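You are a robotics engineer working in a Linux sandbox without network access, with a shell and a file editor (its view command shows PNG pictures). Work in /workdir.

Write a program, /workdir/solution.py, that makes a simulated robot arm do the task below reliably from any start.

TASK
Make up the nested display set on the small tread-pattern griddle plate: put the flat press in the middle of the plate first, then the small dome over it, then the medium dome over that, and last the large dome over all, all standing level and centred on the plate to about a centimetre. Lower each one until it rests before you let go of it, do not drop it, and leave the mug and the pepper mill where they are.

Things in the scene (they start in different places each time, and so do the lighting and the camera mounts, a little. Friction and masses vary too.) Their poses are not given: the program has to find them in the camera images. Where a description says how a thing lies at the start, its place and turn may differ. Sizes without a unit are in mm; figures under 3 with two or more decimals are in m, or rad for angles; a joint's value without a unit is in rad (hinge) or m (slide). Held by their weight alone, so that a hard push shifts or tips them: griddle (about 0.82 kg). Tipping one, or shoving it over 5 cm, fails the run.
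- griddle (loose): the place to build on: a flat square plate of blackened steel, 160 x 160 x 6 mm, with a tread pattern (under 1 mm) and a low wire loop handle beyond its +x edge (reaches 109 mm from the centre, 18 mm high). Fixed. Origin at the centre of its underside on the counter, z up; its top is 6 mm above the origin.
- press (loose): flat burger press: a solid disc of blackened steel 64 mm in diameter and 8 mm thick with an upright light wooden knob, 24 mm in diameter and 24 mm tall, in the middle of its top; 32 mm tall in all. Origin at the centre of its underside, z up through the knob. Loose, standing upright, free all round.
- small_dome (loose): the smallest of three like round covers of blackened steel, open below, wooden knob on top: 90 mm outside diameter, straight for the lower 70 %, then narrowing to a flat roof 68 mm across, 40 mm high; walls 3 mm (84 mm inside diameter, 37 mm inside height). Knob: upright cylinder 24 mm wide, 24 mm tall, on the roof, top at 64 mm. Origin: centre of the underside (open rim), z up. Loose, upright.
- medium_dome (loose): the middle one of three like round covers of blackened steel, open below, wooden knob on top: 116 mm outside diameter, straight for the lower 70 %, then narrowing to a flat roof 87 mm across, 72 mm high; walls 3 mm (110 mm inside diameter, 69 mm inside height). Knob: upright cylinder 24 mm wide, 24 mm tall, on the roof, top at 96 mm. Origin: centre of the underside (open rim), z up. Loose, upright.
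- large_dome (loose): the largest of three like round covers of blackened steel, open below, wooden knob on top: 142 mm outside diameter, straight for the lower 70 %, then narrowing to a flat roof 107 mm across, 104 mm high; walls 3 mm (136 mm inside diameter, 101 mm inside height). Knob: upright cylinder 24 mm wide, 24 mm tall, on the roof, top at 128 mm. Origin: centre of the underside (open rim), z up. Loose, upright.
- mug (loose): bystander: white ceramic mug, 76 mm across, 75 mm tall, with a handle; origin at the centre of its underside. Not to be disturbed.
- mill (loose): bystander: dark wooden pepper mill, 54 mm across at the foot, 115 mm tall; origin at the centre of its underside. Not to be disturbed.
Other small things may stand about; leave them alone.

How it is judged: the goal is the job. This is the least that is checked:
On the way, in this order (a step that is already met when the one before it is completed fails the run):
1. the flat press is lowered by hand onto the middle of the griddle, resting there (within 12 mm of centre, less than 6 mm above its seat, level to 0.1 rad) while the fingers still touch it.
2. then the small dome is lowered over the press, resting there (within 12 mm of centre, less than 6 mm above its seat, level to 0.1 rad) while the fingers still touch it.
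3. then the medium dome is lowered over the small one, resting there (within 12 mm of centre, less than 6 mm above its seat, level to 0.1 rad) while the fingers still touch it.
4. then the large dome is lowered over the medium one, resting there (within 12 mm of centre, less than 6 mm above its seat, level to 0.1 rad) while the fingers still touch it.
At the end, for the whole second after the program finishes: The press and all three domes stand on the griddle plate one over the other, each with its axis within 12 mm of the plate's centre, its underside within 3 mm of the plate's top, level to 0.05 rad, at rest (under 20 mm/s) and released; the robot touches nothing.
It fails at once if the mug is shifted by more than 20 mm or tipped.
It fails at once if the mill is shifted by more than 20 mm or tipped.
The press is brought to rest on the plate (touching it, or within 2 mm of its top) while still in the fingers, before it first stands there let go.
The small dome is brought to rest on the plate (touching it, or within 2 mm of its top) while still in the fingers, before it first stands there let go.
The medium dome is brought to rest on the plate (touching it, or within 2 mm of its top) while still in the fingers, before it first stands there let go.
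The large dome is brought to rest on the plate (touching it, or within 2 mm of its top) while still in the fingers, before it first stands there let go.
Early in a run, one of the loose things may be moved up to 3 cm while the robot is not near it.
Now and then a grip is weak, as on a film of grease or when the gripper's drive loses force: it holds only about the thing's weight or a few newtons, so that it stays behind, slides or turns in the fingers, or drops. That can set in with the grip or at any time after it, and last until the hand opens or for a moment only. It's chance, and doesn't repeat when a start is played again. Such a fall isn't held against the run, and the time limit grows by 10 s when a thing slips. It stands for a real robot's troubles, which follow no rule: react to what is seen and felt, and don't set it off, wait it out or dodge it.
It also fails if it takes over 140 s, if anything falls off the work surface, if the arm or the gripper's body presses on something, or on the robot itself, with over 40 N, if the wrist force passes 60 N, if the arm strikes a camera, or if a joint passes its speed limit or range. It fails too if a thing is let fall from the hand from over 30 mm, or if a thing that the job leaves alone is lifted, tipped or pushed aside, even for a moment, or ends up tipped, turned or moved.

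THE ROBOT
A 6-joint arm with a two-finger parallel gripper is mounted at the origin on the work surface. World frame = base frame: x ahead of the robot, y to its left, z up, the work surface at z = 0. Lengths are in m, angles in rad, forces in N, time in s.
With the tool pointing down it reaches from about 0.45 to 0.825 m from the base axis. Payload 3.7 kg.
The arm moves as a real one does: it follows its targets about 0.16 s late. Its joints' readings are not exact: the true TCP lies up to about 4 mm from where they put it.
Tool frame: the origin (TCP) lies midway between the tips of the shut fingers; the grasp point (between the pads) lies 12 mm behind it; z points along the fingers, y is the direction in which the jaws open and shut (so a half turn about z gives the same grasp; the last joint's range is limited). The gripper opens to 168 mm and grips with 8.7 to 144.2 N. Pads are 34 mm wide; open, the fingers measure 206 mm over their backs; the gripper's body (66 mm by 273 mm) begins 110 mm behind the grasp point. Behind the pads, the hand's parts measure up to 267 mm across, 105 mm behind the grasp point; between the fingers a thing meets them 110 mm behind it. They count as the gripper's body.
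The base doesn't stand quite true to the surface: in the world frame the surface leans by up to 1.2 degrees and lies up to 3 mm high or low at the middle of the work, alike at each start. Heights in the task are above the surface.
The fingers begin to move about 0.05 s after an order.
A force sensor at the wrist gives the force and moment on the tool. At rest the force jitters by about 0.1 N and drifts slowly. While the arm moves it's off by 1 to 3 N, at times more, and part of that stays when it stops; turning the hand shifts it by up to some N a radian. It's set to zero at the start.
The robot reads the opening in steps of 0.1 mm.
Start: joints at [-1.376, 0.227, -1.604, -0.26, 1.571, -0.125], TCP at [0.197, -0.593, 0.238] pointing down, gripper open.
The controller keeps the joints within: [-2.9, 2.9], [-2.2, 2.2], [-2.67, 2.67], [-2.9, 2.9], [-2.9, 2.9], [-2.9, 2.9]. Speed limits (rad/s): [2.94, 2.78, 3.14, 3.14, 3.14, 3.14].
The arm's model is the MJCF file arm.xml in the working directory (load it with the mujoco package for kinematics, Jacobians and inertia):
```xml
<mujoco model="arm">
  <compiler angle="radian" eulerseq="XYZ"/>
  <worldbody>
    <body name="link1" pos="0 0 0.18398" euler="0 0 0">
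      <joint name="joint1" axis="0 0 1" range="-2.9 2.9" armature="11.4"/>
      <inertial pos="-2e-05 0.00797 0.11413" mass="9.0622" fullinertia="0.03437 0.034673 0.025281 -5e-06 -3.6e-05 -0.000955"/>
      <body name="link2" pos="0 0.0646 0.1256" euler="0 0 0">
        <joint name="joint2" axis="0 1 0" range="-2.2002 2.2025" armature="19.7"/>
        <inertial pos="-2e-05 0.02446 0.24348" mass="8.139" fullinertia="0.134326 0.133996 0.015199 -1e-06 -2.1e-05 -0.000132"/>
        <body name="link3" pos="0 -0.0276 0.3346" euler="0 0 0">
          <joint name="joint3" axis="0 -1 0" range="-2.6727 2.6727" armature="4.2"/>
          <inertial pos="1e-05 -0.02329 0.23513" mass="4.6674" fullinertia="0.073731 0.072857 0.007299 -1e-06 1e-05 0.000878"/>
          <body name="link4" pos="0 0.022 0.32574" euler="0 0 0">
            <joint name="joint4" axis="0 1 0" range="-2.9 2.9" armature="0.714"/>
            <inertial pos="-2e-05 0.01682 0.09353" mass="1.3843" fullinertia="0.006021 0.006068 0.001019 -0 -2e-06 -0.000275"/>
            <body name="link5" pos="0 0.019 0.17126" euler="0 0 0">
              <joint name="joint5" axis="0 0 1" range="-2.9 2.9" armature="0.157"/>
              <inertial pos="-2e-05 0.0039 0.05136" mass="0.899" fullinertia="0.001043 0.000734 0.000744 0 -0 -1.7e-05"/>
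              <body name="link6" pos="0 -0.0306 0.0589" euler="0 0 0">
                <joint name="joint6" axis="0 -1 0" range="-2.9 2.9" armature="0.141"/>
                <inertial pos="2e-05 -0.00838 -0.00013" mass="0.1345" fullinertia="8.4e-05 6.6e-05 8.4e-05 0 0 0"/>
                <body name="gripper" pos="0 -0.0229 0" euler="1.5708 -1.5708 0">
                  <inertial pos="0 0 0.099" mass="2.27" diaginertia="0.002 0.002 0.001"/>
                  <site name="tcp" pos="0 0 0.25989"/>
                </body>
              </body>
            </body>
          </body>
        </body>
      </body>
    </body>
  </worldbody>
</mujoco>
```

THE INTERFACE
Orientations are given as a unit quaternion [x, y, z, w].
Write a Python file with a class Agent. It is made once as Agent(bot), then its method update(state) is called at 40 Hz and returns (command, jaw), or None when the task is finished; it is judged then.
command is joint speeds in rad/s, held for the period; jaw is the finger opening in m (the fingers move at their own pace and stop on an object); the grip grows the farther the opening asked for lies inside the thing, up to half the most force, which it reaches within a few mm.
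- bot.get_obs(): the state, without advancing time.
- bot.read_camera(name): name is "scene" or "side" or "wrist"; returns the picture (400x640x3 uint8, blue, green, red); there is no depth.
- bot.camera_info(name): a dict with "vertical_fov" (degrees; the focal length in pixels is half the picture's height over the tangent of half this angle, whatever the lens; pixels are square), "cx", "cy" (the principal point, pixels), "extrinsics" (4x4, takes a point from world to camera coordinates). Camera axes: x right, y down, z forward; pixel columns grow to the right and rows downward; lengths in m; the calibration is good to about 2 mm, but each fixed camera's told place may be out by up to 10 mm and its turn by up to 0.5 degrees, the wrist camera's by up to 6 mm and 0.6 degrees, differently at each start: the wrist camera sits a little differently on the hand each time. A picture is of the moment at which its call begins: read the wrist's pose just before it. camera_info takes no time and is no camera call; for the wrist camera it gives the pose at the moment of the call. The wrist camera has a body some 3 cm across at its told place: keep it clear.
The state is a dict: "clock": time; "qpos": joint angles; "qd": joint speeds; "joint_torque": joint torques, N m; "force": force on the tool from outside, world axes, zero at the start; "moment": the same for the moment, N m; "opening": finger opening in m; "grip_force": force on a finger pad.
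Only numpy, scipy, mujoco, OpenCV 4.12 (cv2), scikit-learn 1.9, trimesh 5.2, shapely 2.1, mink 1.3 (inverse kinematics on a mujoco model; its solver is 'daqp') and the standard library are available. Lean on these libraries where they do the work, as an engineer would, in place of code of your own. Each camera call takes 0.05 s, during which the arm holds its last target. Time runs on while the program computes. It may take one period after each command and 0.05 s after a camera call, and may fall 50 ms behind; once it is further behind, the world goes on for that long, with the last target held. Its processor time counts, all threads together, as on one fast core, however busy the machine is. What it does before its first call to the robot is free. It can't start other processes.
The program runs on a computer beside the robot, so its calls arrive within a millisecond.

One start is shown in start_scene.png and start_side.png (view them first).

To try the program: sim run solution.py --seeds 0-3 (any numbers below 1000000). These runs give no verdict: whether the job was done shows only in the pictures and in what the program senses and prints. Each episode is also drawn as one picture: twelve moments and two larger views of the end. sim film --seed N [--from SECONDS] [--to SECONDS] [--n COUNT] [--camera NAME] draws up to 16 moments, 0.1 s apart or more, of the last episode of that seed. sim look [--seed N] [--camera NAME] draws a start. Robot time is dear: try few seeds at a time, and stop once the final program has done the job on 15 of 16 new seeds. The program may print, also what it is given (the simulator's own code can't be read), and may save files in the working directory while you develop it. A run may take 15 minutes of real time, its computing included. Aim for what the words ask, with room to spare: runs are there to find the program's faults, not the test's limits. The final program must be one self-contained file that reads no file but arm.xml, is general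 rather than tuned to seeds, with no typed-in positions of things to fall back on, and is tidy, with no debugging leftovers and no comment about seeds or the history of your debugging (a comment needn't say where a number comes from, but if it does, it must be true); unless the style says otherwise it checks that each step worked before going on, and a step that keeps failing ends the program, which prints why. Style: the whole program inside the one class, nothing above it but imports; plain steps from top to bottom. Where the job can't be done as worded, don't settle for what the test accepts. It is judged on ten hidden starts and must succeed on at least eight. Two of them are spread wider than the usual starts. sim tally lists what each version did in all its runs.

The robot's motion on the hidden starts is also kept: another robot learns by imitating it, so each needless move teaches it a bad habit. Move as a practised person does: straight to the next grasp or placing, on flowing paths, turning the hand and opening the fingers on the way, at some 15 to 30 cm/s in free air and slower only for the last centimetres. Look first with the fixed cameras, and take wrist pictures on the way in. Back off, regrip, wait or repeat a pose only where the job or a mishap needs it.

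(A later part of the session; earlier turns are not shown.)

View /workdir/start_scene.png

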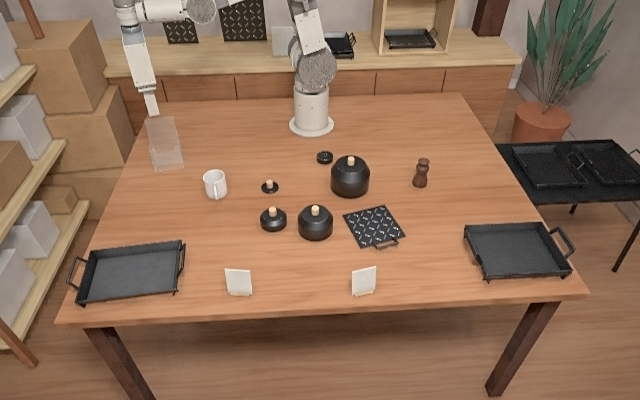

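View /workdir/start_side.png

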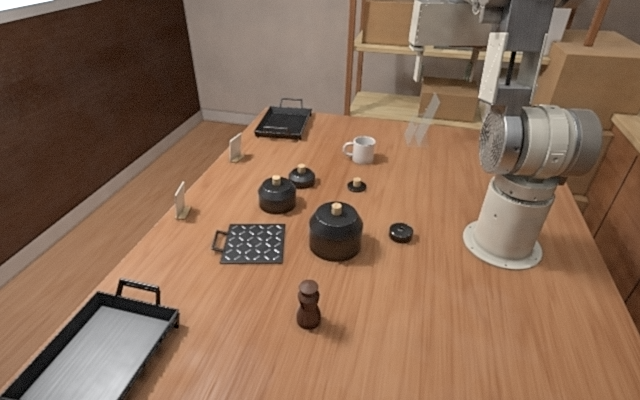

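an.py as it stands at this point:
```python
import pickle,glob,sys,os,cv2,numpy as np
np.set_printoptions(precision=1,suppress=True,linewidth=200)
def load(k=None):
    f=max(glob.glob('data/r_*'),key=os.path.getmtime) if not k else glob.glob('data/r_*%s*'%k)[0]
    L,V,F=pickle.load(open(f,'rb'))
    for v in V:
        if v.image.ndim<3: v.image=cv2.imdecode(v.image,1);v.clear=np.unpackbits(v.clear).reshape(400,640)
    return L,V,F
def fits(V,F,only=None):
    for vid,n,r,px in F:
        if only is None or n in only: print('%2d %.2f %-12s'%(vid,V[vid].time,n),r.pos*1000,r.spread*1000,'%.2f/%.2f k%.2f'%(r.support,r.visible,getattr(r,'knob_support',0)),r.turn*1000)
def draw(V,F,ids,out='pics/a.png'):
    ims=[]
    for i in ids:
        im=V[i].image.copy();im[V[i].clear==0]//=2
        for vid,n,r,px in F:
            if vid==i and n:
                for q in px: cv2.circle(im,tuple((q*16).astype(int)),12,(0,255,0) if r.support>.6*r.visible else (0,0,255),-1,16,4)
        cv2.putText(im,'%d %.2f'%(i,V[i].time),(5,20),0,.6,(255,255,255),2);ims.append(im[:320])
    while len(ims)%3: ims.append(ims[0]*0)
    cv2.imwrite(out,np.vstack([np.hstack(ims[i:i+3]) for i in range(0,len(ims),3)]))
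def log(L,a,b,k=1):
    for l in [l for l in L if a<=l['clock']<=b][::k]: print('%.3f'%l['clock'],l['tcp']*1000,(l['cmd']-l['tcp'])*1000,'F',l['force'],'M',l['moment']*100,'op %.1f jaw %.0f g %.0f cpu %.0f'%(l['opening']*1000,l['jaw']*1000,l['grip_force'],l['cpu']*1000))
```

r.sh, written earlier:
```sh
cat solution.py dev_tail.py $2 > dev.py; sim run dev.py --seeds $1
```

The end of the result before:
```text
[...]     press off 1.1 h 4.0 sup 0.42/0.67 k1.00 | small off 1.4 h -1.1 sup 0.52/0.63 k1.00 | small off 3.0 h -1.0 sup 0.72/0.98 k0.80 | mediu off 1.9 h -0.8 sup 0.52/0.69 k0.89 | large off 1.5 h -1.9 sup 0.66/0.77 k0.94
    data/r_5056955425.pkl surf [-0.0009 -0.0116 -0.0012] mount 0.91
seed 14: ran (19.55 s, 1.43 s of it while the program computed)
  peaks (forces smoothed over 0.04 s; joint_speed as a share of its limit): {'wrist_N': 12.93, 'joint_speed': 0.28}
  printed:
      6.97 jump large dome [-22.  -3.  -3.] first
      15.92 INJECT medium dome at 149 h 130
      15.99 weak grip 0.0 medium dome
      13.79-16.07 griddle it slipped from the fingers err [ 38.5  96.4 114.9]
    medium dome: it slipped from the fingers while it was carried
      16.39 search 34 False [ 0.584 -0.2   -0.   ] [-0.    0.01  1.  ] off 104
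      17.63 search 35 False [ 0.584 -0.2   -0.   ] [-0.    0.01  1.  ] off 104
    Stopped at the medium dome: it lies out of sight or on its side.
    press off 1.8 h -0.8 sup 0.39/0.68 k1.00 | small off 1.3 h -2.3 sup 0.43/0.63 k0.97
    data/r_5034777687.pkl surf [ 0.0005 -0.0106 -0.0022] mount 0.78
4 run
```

```bash
cd /workdir; python -c "
from an import *
R=[]
for k in ('5109671398','5052368989','5034777687'):
    L,V,F=load(k);R.append(np.hstack([v.image for v in V[-3:]]))
cv2.imwrite('pics/a.png',np.vstack(R))"
```

View /workdir/pics/a.png

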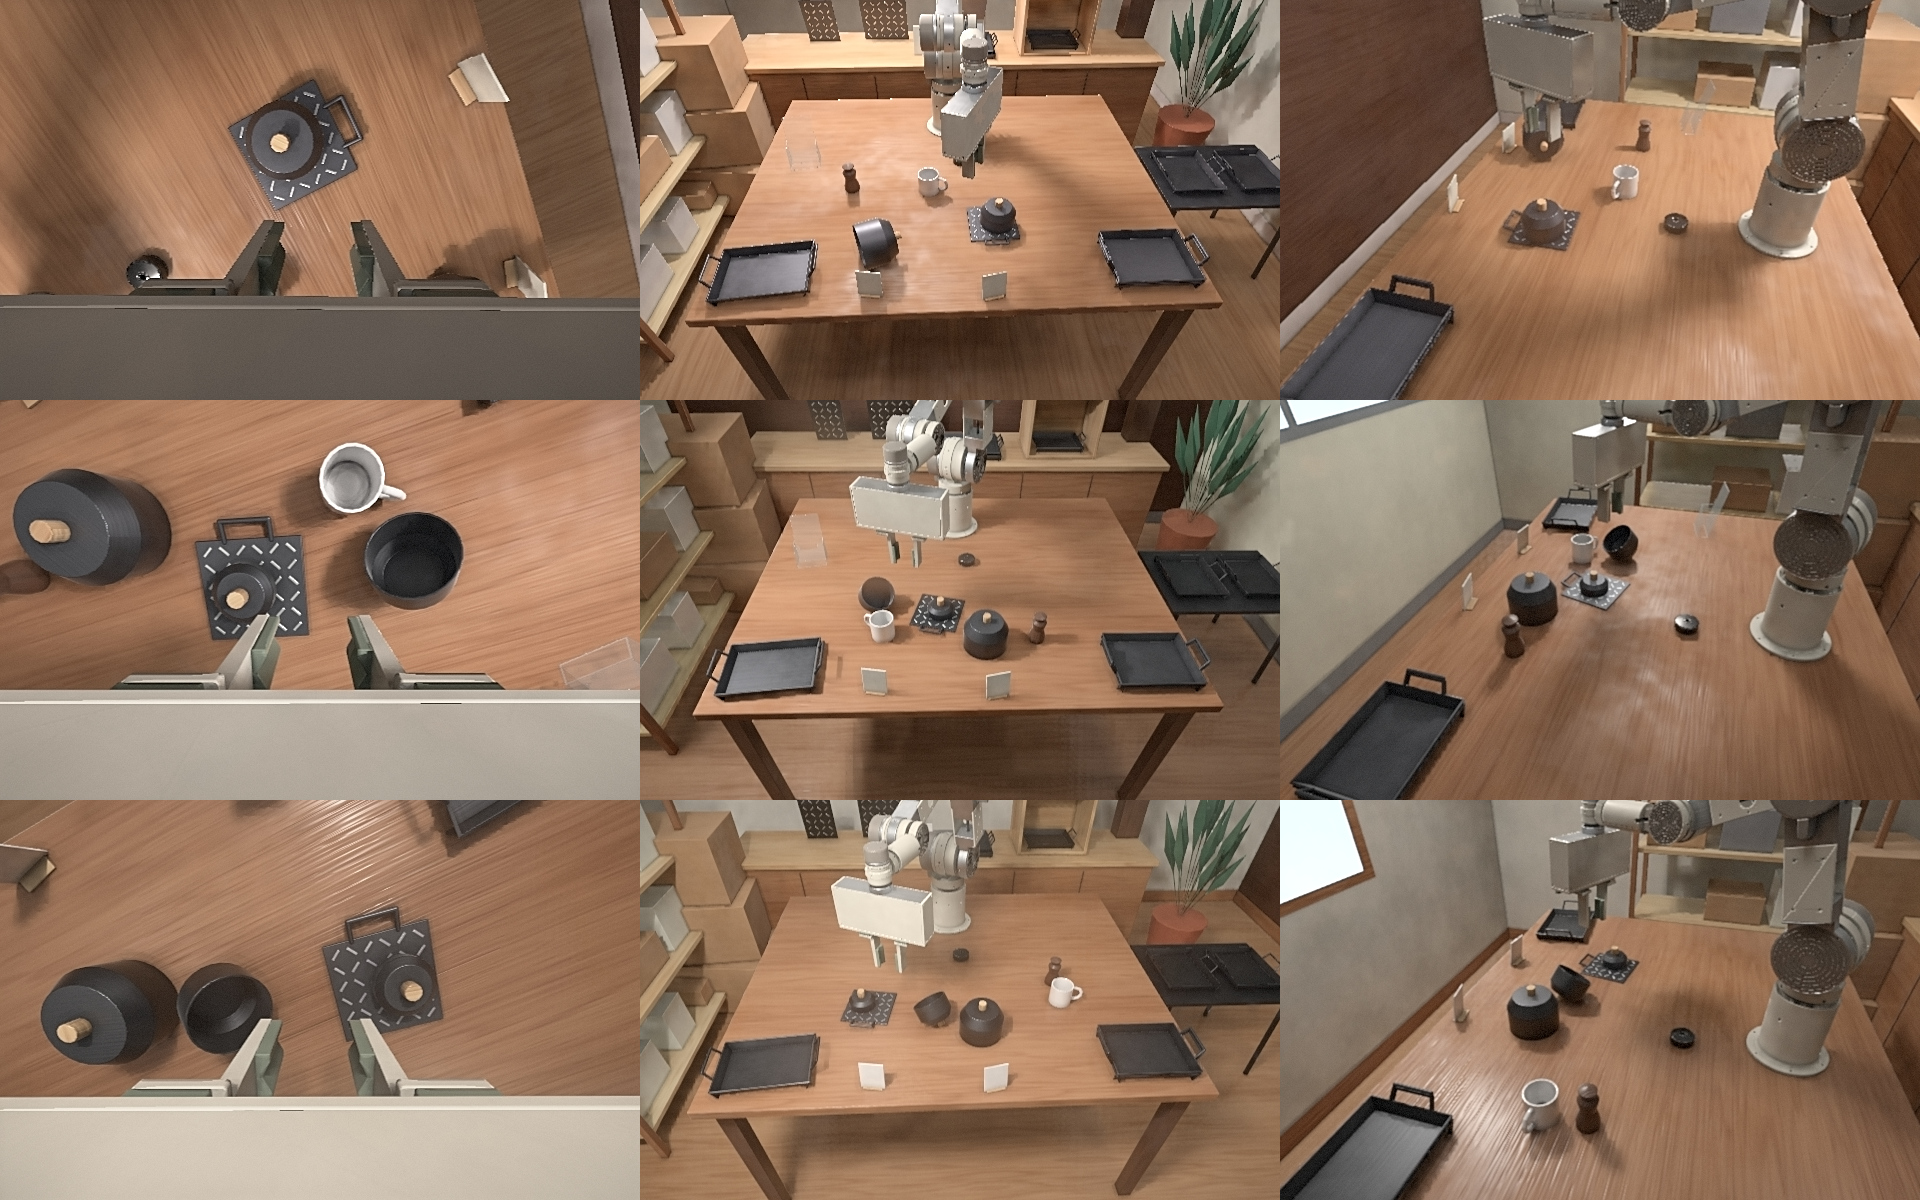

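```bash
cd /workdir; bash r.sh 15-20 | grep -v drawn; cat > pl.py <<'E'
from an import *
fs=sorted(glob.glob('data/r_*'),key=os.path.getmtime)[-3:];R=[]
for f in fs:
    L=pickle.load(open(f,'rb'))[0];t=np.array([l['clock'] for l in L]);p=np.array([l['tcp'] for l in L]);h=[bool(l['held']) for l in L]
    v=np.r_[0,np.linalg.norm(np.diff(p,axis=0),axis=1)/np.diff(t)];im=np.full((420,1900,3),255,np.uint8)
    for i in range(1,len(L)):
        c=(0,0,220) if h[i] else (200,80,0)
        for fn in (lambda j:(350+p[j,1]*550,(p[j,0]-.15)*550),lambda j:(700+t[j]*34,200-v[j]*500),lambda j:(700+t[j]*34,410-p[j,2]*700)):
            cv2.line(im,tuple(map(int,fn(i-1))),tuple(map(int,fn(i))),c,1,16)
    for y in(200,125,50):cv2.line(im,(700,y),(1900,y),(200,200,200))
    R.append(im)
cv2.imwrite('pics/a.png',np.vstack(R))
E
python pl.py
```

View /workdir/pics/a.png

```text
seed 15: ran (31.9 s, 0.57 s of it while the program computed)
  peaks (forces smoothed over 0.04 s; joint_speed as a share of its limit): {'wrist_N': 11.29, 'joint_speed': 0.31}
  printed:
      recheck griddle [-10. -25.   0.]
      6.97 in_hand [0.  0.  5.1] 0.0
      9.44 jump griddle [ 2. -6.  1.] seen
    Done: the press and the three domes are nested on the plate.
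    press off 1.7 h -1.9 sup 0.42/0.69 k0.92 | small off 2.0 h -1.0 sup 0.53/0.64 k0.92 | mediu off 4.2 h 0.1 sup 0.47/0.71 k0.92 | large off 3.0 h -1.1 sup 0.58/0.77 k0.68
    data/r_5221989019.pkl surf [-0.0001 -0.0074 -0.0033] mount 0.89
seed 16: ran (27.82 s, 0.52 s of it while the program computed)
  peaks (forces smoothed over 0.04 s; joint_speed as a share of its limit): {'wrist_N': 20.35, 'joint_speed': 0.31}
  printed:
      5.53 jump griddle [-11.  24.   0.] first
    Done: the press and the three domes are nested on the plate.
    press off 2.4 h -2.8 sup 0.45/0.69 k1.00 | small off 2.7 h -1.1 sup 0.48/0.64 k1.00 | mediu off 2.2 h -3.0 sup 0.52/0.70 k1.00 | large off 1.6 h -0.1 sup 0.61/0.77 k1.00
    data/r_5188910019.pkl surf [-0.0033 -0.0119 -0.0004] mount 0.80
seed 17: ran (30.17 s, 0.8 s of it while the program computed)
  peaks (forces smoothed over 0.04 s; joint_speed as a share of its limit): {'wrist_N': 14.16, 'joint_speed': 0.26}
  printed:
      4.42 jump small dome [13. 17. -3.] first
      6.38 weak grip 12.4 press
      6.03-6.50 griddle it slipped from the fingers err [-79.5 389.6  17.3]
    press: it slipped from the fingers while it was carried
      6.83 search 8 True [ 0.485  0.379 -0.005] [-0.01  0.01  1.  ] off 401
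      9.43 in_hand [0.  0.  5.3] 0.0
    Done: the press and the three domes are nested on the plate.
    press off 1.9 h -2.7 sup 0.49/0.69 k1.00 | small off 2.5 h -3.7 sup 0.54/0.64 k1.00 | mediu off 0.9 h -2.1 sup 0.53/0.69 k1.00 | large off 2.1 h -0.6 sup 0.64/0.73 k1.00
    data/r_5202938397.pkl surf [-0.0011 -0.0144 -0.0013] mount 0.91
seed 18: ran (28.79 s, 1.07 s of it while the program computed)
  peaks (forces smoothed over 0.04 s; joint_speed as a share of its limit): {'wrist_N': 12.53, 'joint_speed': 0.26}
  printed:
      2.65 jump press [-12. -14.  -3.] first
      2.65 jump large dome [ 13. -15.   0.] first
      20.65 weak grip 11.3 large dome
      20.30-20.77 griddle it slipped from the fingers err [  21.9 -397.2   36. ]
    large dome: it slipped from the fingers while it was carried
      21.10 search 39 True [ 0.621 -0.279  0.004] [-0.    0.01  1.  ] off 399
    Done: the press and the three domes are nested on the plate.
    press off 2.6 h -2.5 sup 0.42/0.68 k1.00 | small off 1.9 h -2.9 sup 0.48/0.65 k1.00 | mediu off 1.1 h -0.5 sup 0.60/0.69 k0.97 | large off 1.2 h -1.2 sup 0.66/0.77 k1.00
    data/r_5224566889.pkl surf [ 0.0046 -0.0108 -0.0034] mount 0.96
seed 19: ran (30.28 s, 0.53 s of it while the program computed)
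  peaks (forces smoothed over 0.04 s; joint_speed as a share of its limit): {'wrist_N': 11.82, 'joint_speed': 0.33}
  printed:
      recheck small dome [-30.   0.   0.]
    Done: the press and the three domes are nested on the plate.
    press off 1.5 h -2.6 sup 0.44/0.68 k1.00 | small off 2.2 h 1.1 sup 0.51/0.64 k1.00 | mediu off 1.1 h 0.0 sup 0.51/0.69 k0.94 | large off 1.4 h -3.0 sup 0.60/0.77 k0.94
    data/r_5249109648.pkl surf [-0.0067 -0.0067 -0.0025] mount 0.85
seed 20: ran (30.16 s, 0.58 s of it while the program computed)
  peaks (forces smoothed over 0.04 s; joint_speed as a share of its limit): {'wrist_N': 17.47, 'joint_speed': 0.37}
  printed:
      3.59 jump small dome [-26.  -7.   1.] first
    Done: the press and the three domes are nested on the plate.
    press off 3.4 h -4.4 sup 0.46/0.69 k1.00 | small off 2.4 h -0.9 sup 0.47/0.64 k0.97 | mediu off 2.1 h -2.0 sup 0.53/0.69 k1.00 | large off 1.8 h -0.9 sup 0.67/0.77 k1.00
    data/r_5245070385.pkl surf [-0.0057 -0.0109 -0.0032] mount 1.00
6 run
```

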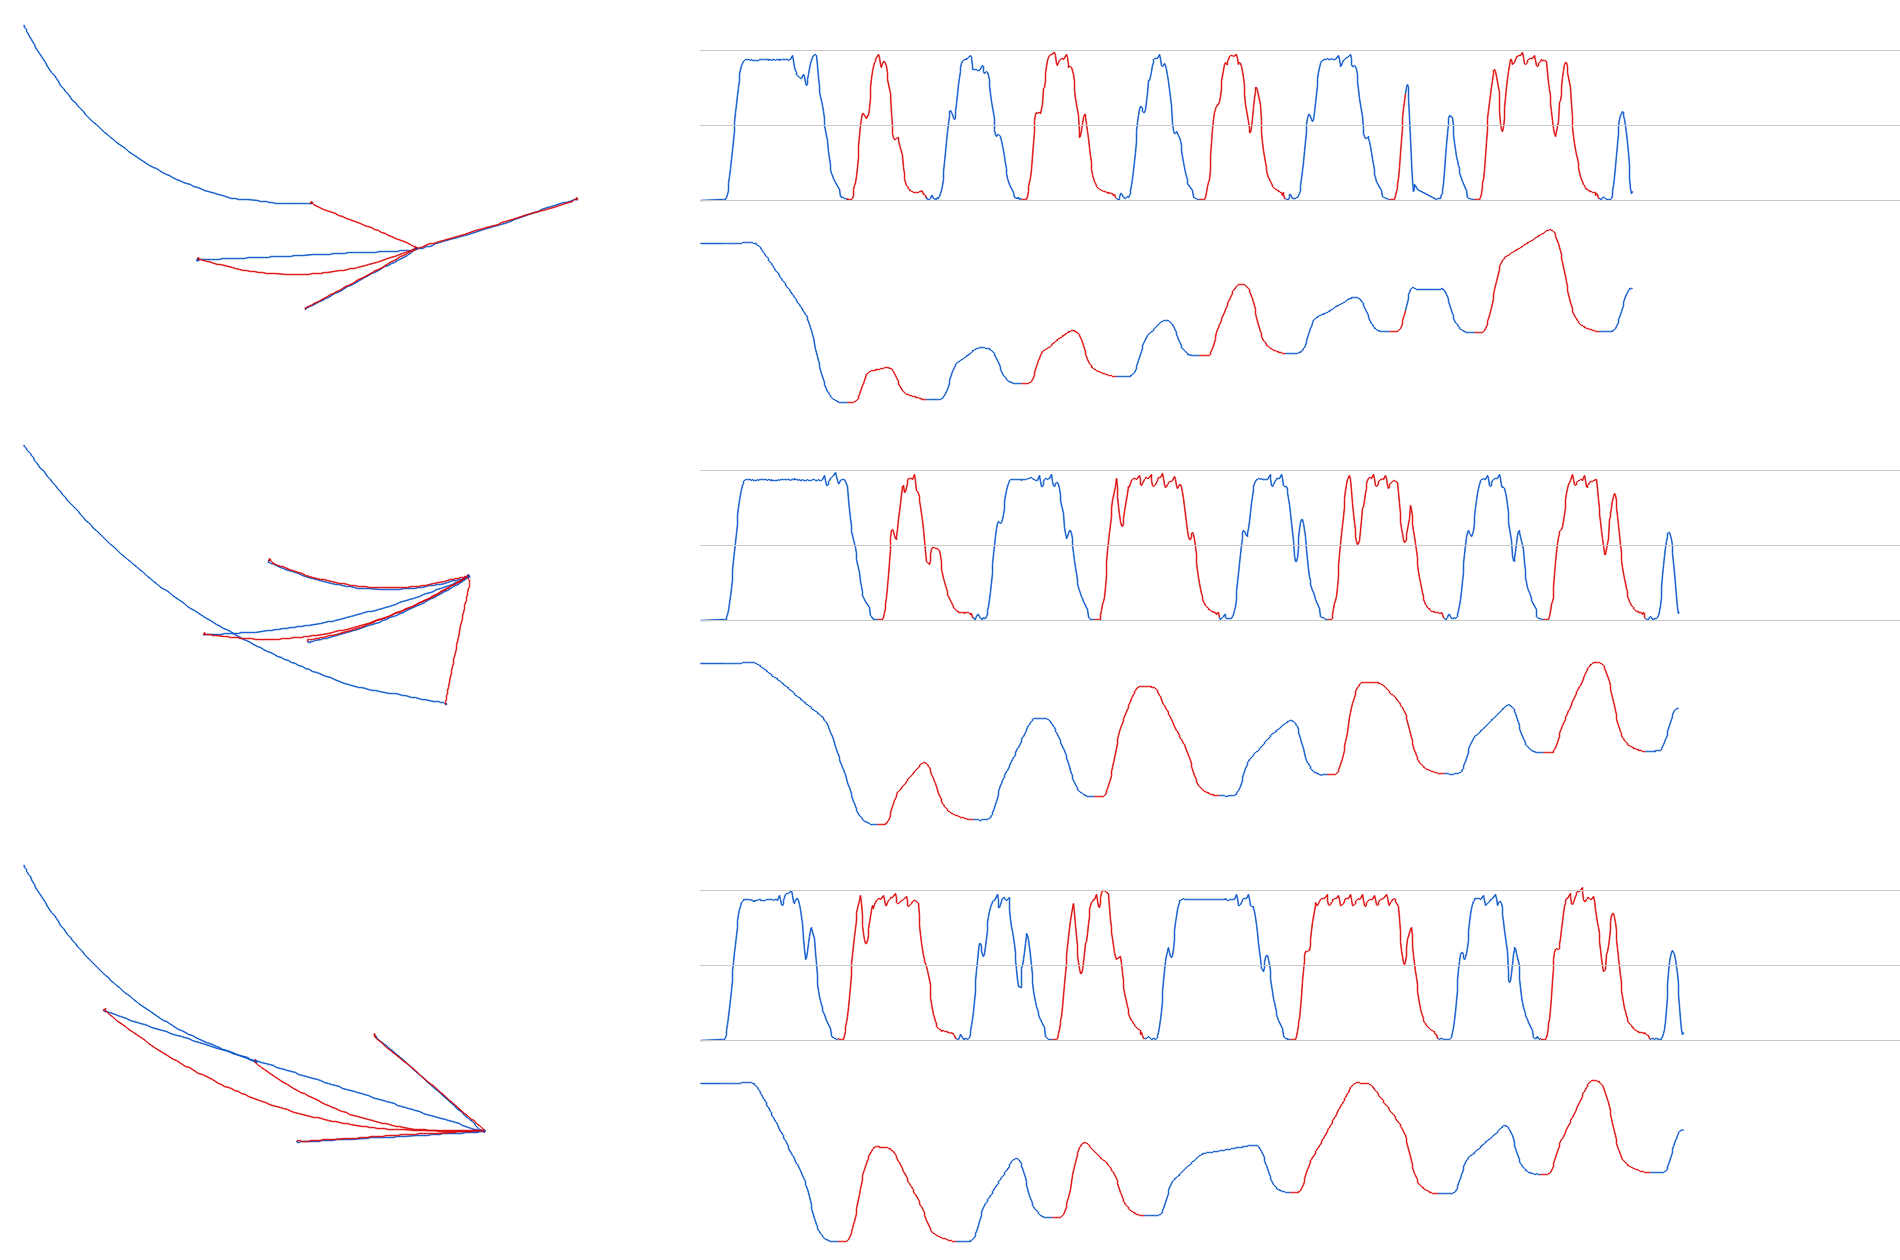

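```bash
cd /workdir; python -c "
from an import *
L,V,F=load('5221989019');fits(V,[f for f in F if V[f[0]].time<16],['press','hand','griddle']);draw(V,F,[v.id for v in V if 5<v.time<12 and v.name=='wrist'][:9])
L,V,F=load('5202938397');fits(V,[f for f in F if V[f[0]].time<12],['press','hand'])"
```

View /workdir/pics/a.png

```text
 3 1.94 press        [ 439.  -250.    -1.6] [0.3 2.  3.8] 0.94/1.00 k0.81 [0.  0.3 0. ]
 4 2.29 press        [ 439.5 -251.7   -3.7] [0.2 1.1 2.8] 1.00/1.00 k1.00 [-0.7  0.4  0. ]
 5 2.64 press        [ 440.7 -253.8   -3.5] [0.4 0.4 2.3] 0.95/1.00 k0.82 [-0.4  0.2  0. ]
 6 2.99 press        [ 442.  -255.4   -3. ] [0.5 0.2 1.9] 0.96/1.00 k0.88 [0.5 0.  0. ]
 7 3.32 press        [ 441.8 -257.3   -2.4] [0.5 0.3 1.4] 0.91/0.94 k0.97 [-0.5  0.9  0. ]
10 4.57 hand         [-0.6  0.1 -5.5] [0.4 0.2 1.1] 0.39/0.45 k0.41 [-0.1 -0.3 -0. ]
11 4.92 hand         [-0.9 -0.  -1.1] [0.4 0.2 1.2] 0.45/0.46 k0.44 [-0.1 -0.4 -0. ]
12 5.24 hand         [-1.  -0.1 -0.9] [0.5 0.2 1.2] 0.37/0.46 k0.47 [-0.  -0.4 -0. ]
13 5.59 hand         [-1.1 -0.  -0.4] [0.5 0.2 1.3] 0.33/0.46 k0.22 [-0.  -0.4 -0. ]
14 5.94 hand         [-0.8  0.1 -1.9] [0.5 0.3 1.3] 0.42/0.46 k0.39 [-0.  -0.3 -0. ]
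15 6.29 hand         [-0.9  0.  -1.8] [0.5 0.2 1.3] 0.41/0.46 k0.31 [ 0.  -0.3 -0. ]
16 6.62 hand         [-0.7 -0.1 -2.9] [0.5 0.2 1.3] 0.32/0.46 k0.06 [-0.  -0.1 -0. ]
16 6.62 griddle      [513.7 435.   -9.1] [0.3 0.4 1.3] 0.58/0.60 k0.00 [-0.1 -0.  13.8]
17 6.97 hand         [-1.2 -0.1  0.3] [0.4 0.2 1.2] 0.34/0.46 k0.31 [-0.  -0.2 -0. ]
17 6.97 griddle      [514.8 435.1 -10.1] [0.2 0.2 0.9] 0.97/1.00 k0.00 [-1.  -0.7 -1.4]
18 7.32 hand         [-1.1 -0.  -0.7] [0.5 0.2 1.3] 0.34/0.46 k0.44 [ 0.  -0.3  0. ]
18 7.32 griddle      [515.7 436.3  -9.1] [0.2 0.3 0.8] 0.64/0.78 k0.00 [-1.  -0.9  1.2]
19 8.54 press        [517.1 437.4  -3.1] [0.2 0.5 1.1] 0.42/0.69 k0.92 [-1.  -0.3 -0. ]
20 9.44 griddle      [517.8 430.3  -7.7] [0.2 0.2 0.8] 0.86/0.92 k0.00 [-2.1  0.  -9.5]
21 9.79 griddle      [517.8 429.4  -8.1] [0.3 0.3 0.9] 0.69/0.78 k0.00 [-2.8 -0.7  0.7]
22 10.14 griddle      [517.3 430.5  -6.7] [0.5 0.4 1.1] 0.51/0.56 k0.00 [-0.3  0.4 -5.3]
26 11.94 hand         [ 0.6 -0.  -4.3] [0.4 0.1 1. ] 0.41/0.52 k0.35 [-0.1 -8.  -0. ]
27 12.29 hand         [ 0.7 -0.1 -4.6] [0.4 0.1 0.9] 0.46/0.52 k0.27 [  0.  -13.3  -0. ]
28 12.64 hand         [ 0.6 -0.1 -4.2] [0.4 0.1 1. ] 0.43/0.53 k0.31 [-0.1 -9.3  0. ]
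28 12.64 griddle      [514.2 433.7  -6.1] [0.5 0.4 1.2] 0.57/0.60 k0.00 [-0.4 -0.6  7.2]
29 12.99 hand         [ 0.7 -0.1 -4.6] [0.4 0.1 0.9] 0.48/0.52 k0.35 [ -0.  -10.7   0. ]
29 12.99 griddle      [514.2 434.   -8.7] [0.3 0.2 1.1] 0.97/1.00 k0.00 [-2.3  0.2  3.8]
30 13.34 hand         [ 0.7 -0.  -4.7] [0.4 0.1 0.9] 0.45/0.52 k0.41 [ 0.  -7.8  0. ]
30 13.34 griddle      [514.5 435.5  -8.2] [0.2 0.2 1.1] 0.72/0.79 k0.00 [-0.5  0.  -1.3]
31 13.69 hand         [ 0.6  0.  -4.6] [0.4 0.1 0.9] 0.45/0.52 k0.41 [ 0.  -9.2 -0. ]
31 13.69 griddle      [516.2 434.2  -8.7] [0.2 0.3 0.9] 0.65/0.74 k0.00 [-1.1 -0.9  3.3]
 3 4.42 press        [482.6 382.2  -9.2] [1.3 1.2 2.4] 0.71/1.00 k0.78 [-0.6 -0.1 -0. ]
 4 4.78 press        [483.8 381.3  -8.5] [0.8 0.4 1.7] 0.91/1.00 k1.00 [-0.5 -0.4  0. ]
 5 5.12 press        [484.9 380.7  -7.7] [0.5 0.2 1.5] 0.82/0.83 k0.79 [ 0.1  0.4 -0. ]
 9 7.18 press        [484.6 378.9  -5. ] [0.4 0.2 1.1] 0.80/0.89 k1.00 [ 0.1  0.5 -0. ]
10 7.53 press        [484.5 378.9  -5.2] [0.3 0.2 1.1] 0.90/0.94 k1.00 [-0.5  0.   0. ]
13 8.73 hand         [-2.1 -0.1 -2.8] [0.4 0.2 1.1] 0.43/0.45 k0.47 [-0.  -0.4 -0. ]
14 9.08 hand         [-2.2 -0.  -2.8] [0.4 0.2 1.1] 0.44/0.45 k0.47 [-0.  -0.5 -0. ]
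15 9.43 hand         [-2.   0.1  0.7] [0.4 0.2 1.1] 0.46/0.47 k0.49 [-0.  -0.4 -0. ]
16 9.78 hand         [-1.9  0.   0.3] [0.4 0.2 1.1] 0.46/0.46 k0.49 [-0.  -0.4 -0. ]
17 10.13 hand         [-1.8 -0.   0.3] [0.4 0.2 1.2] 0.38/0.47 k0.49 [ 0.  -0.2  0. ]
18 11.46 press        [566.2 -12.8   6.1] [0.4 0.2 1.1] 0.49/0.69 k1.00 [-0.3 -0.6  0. ]
```

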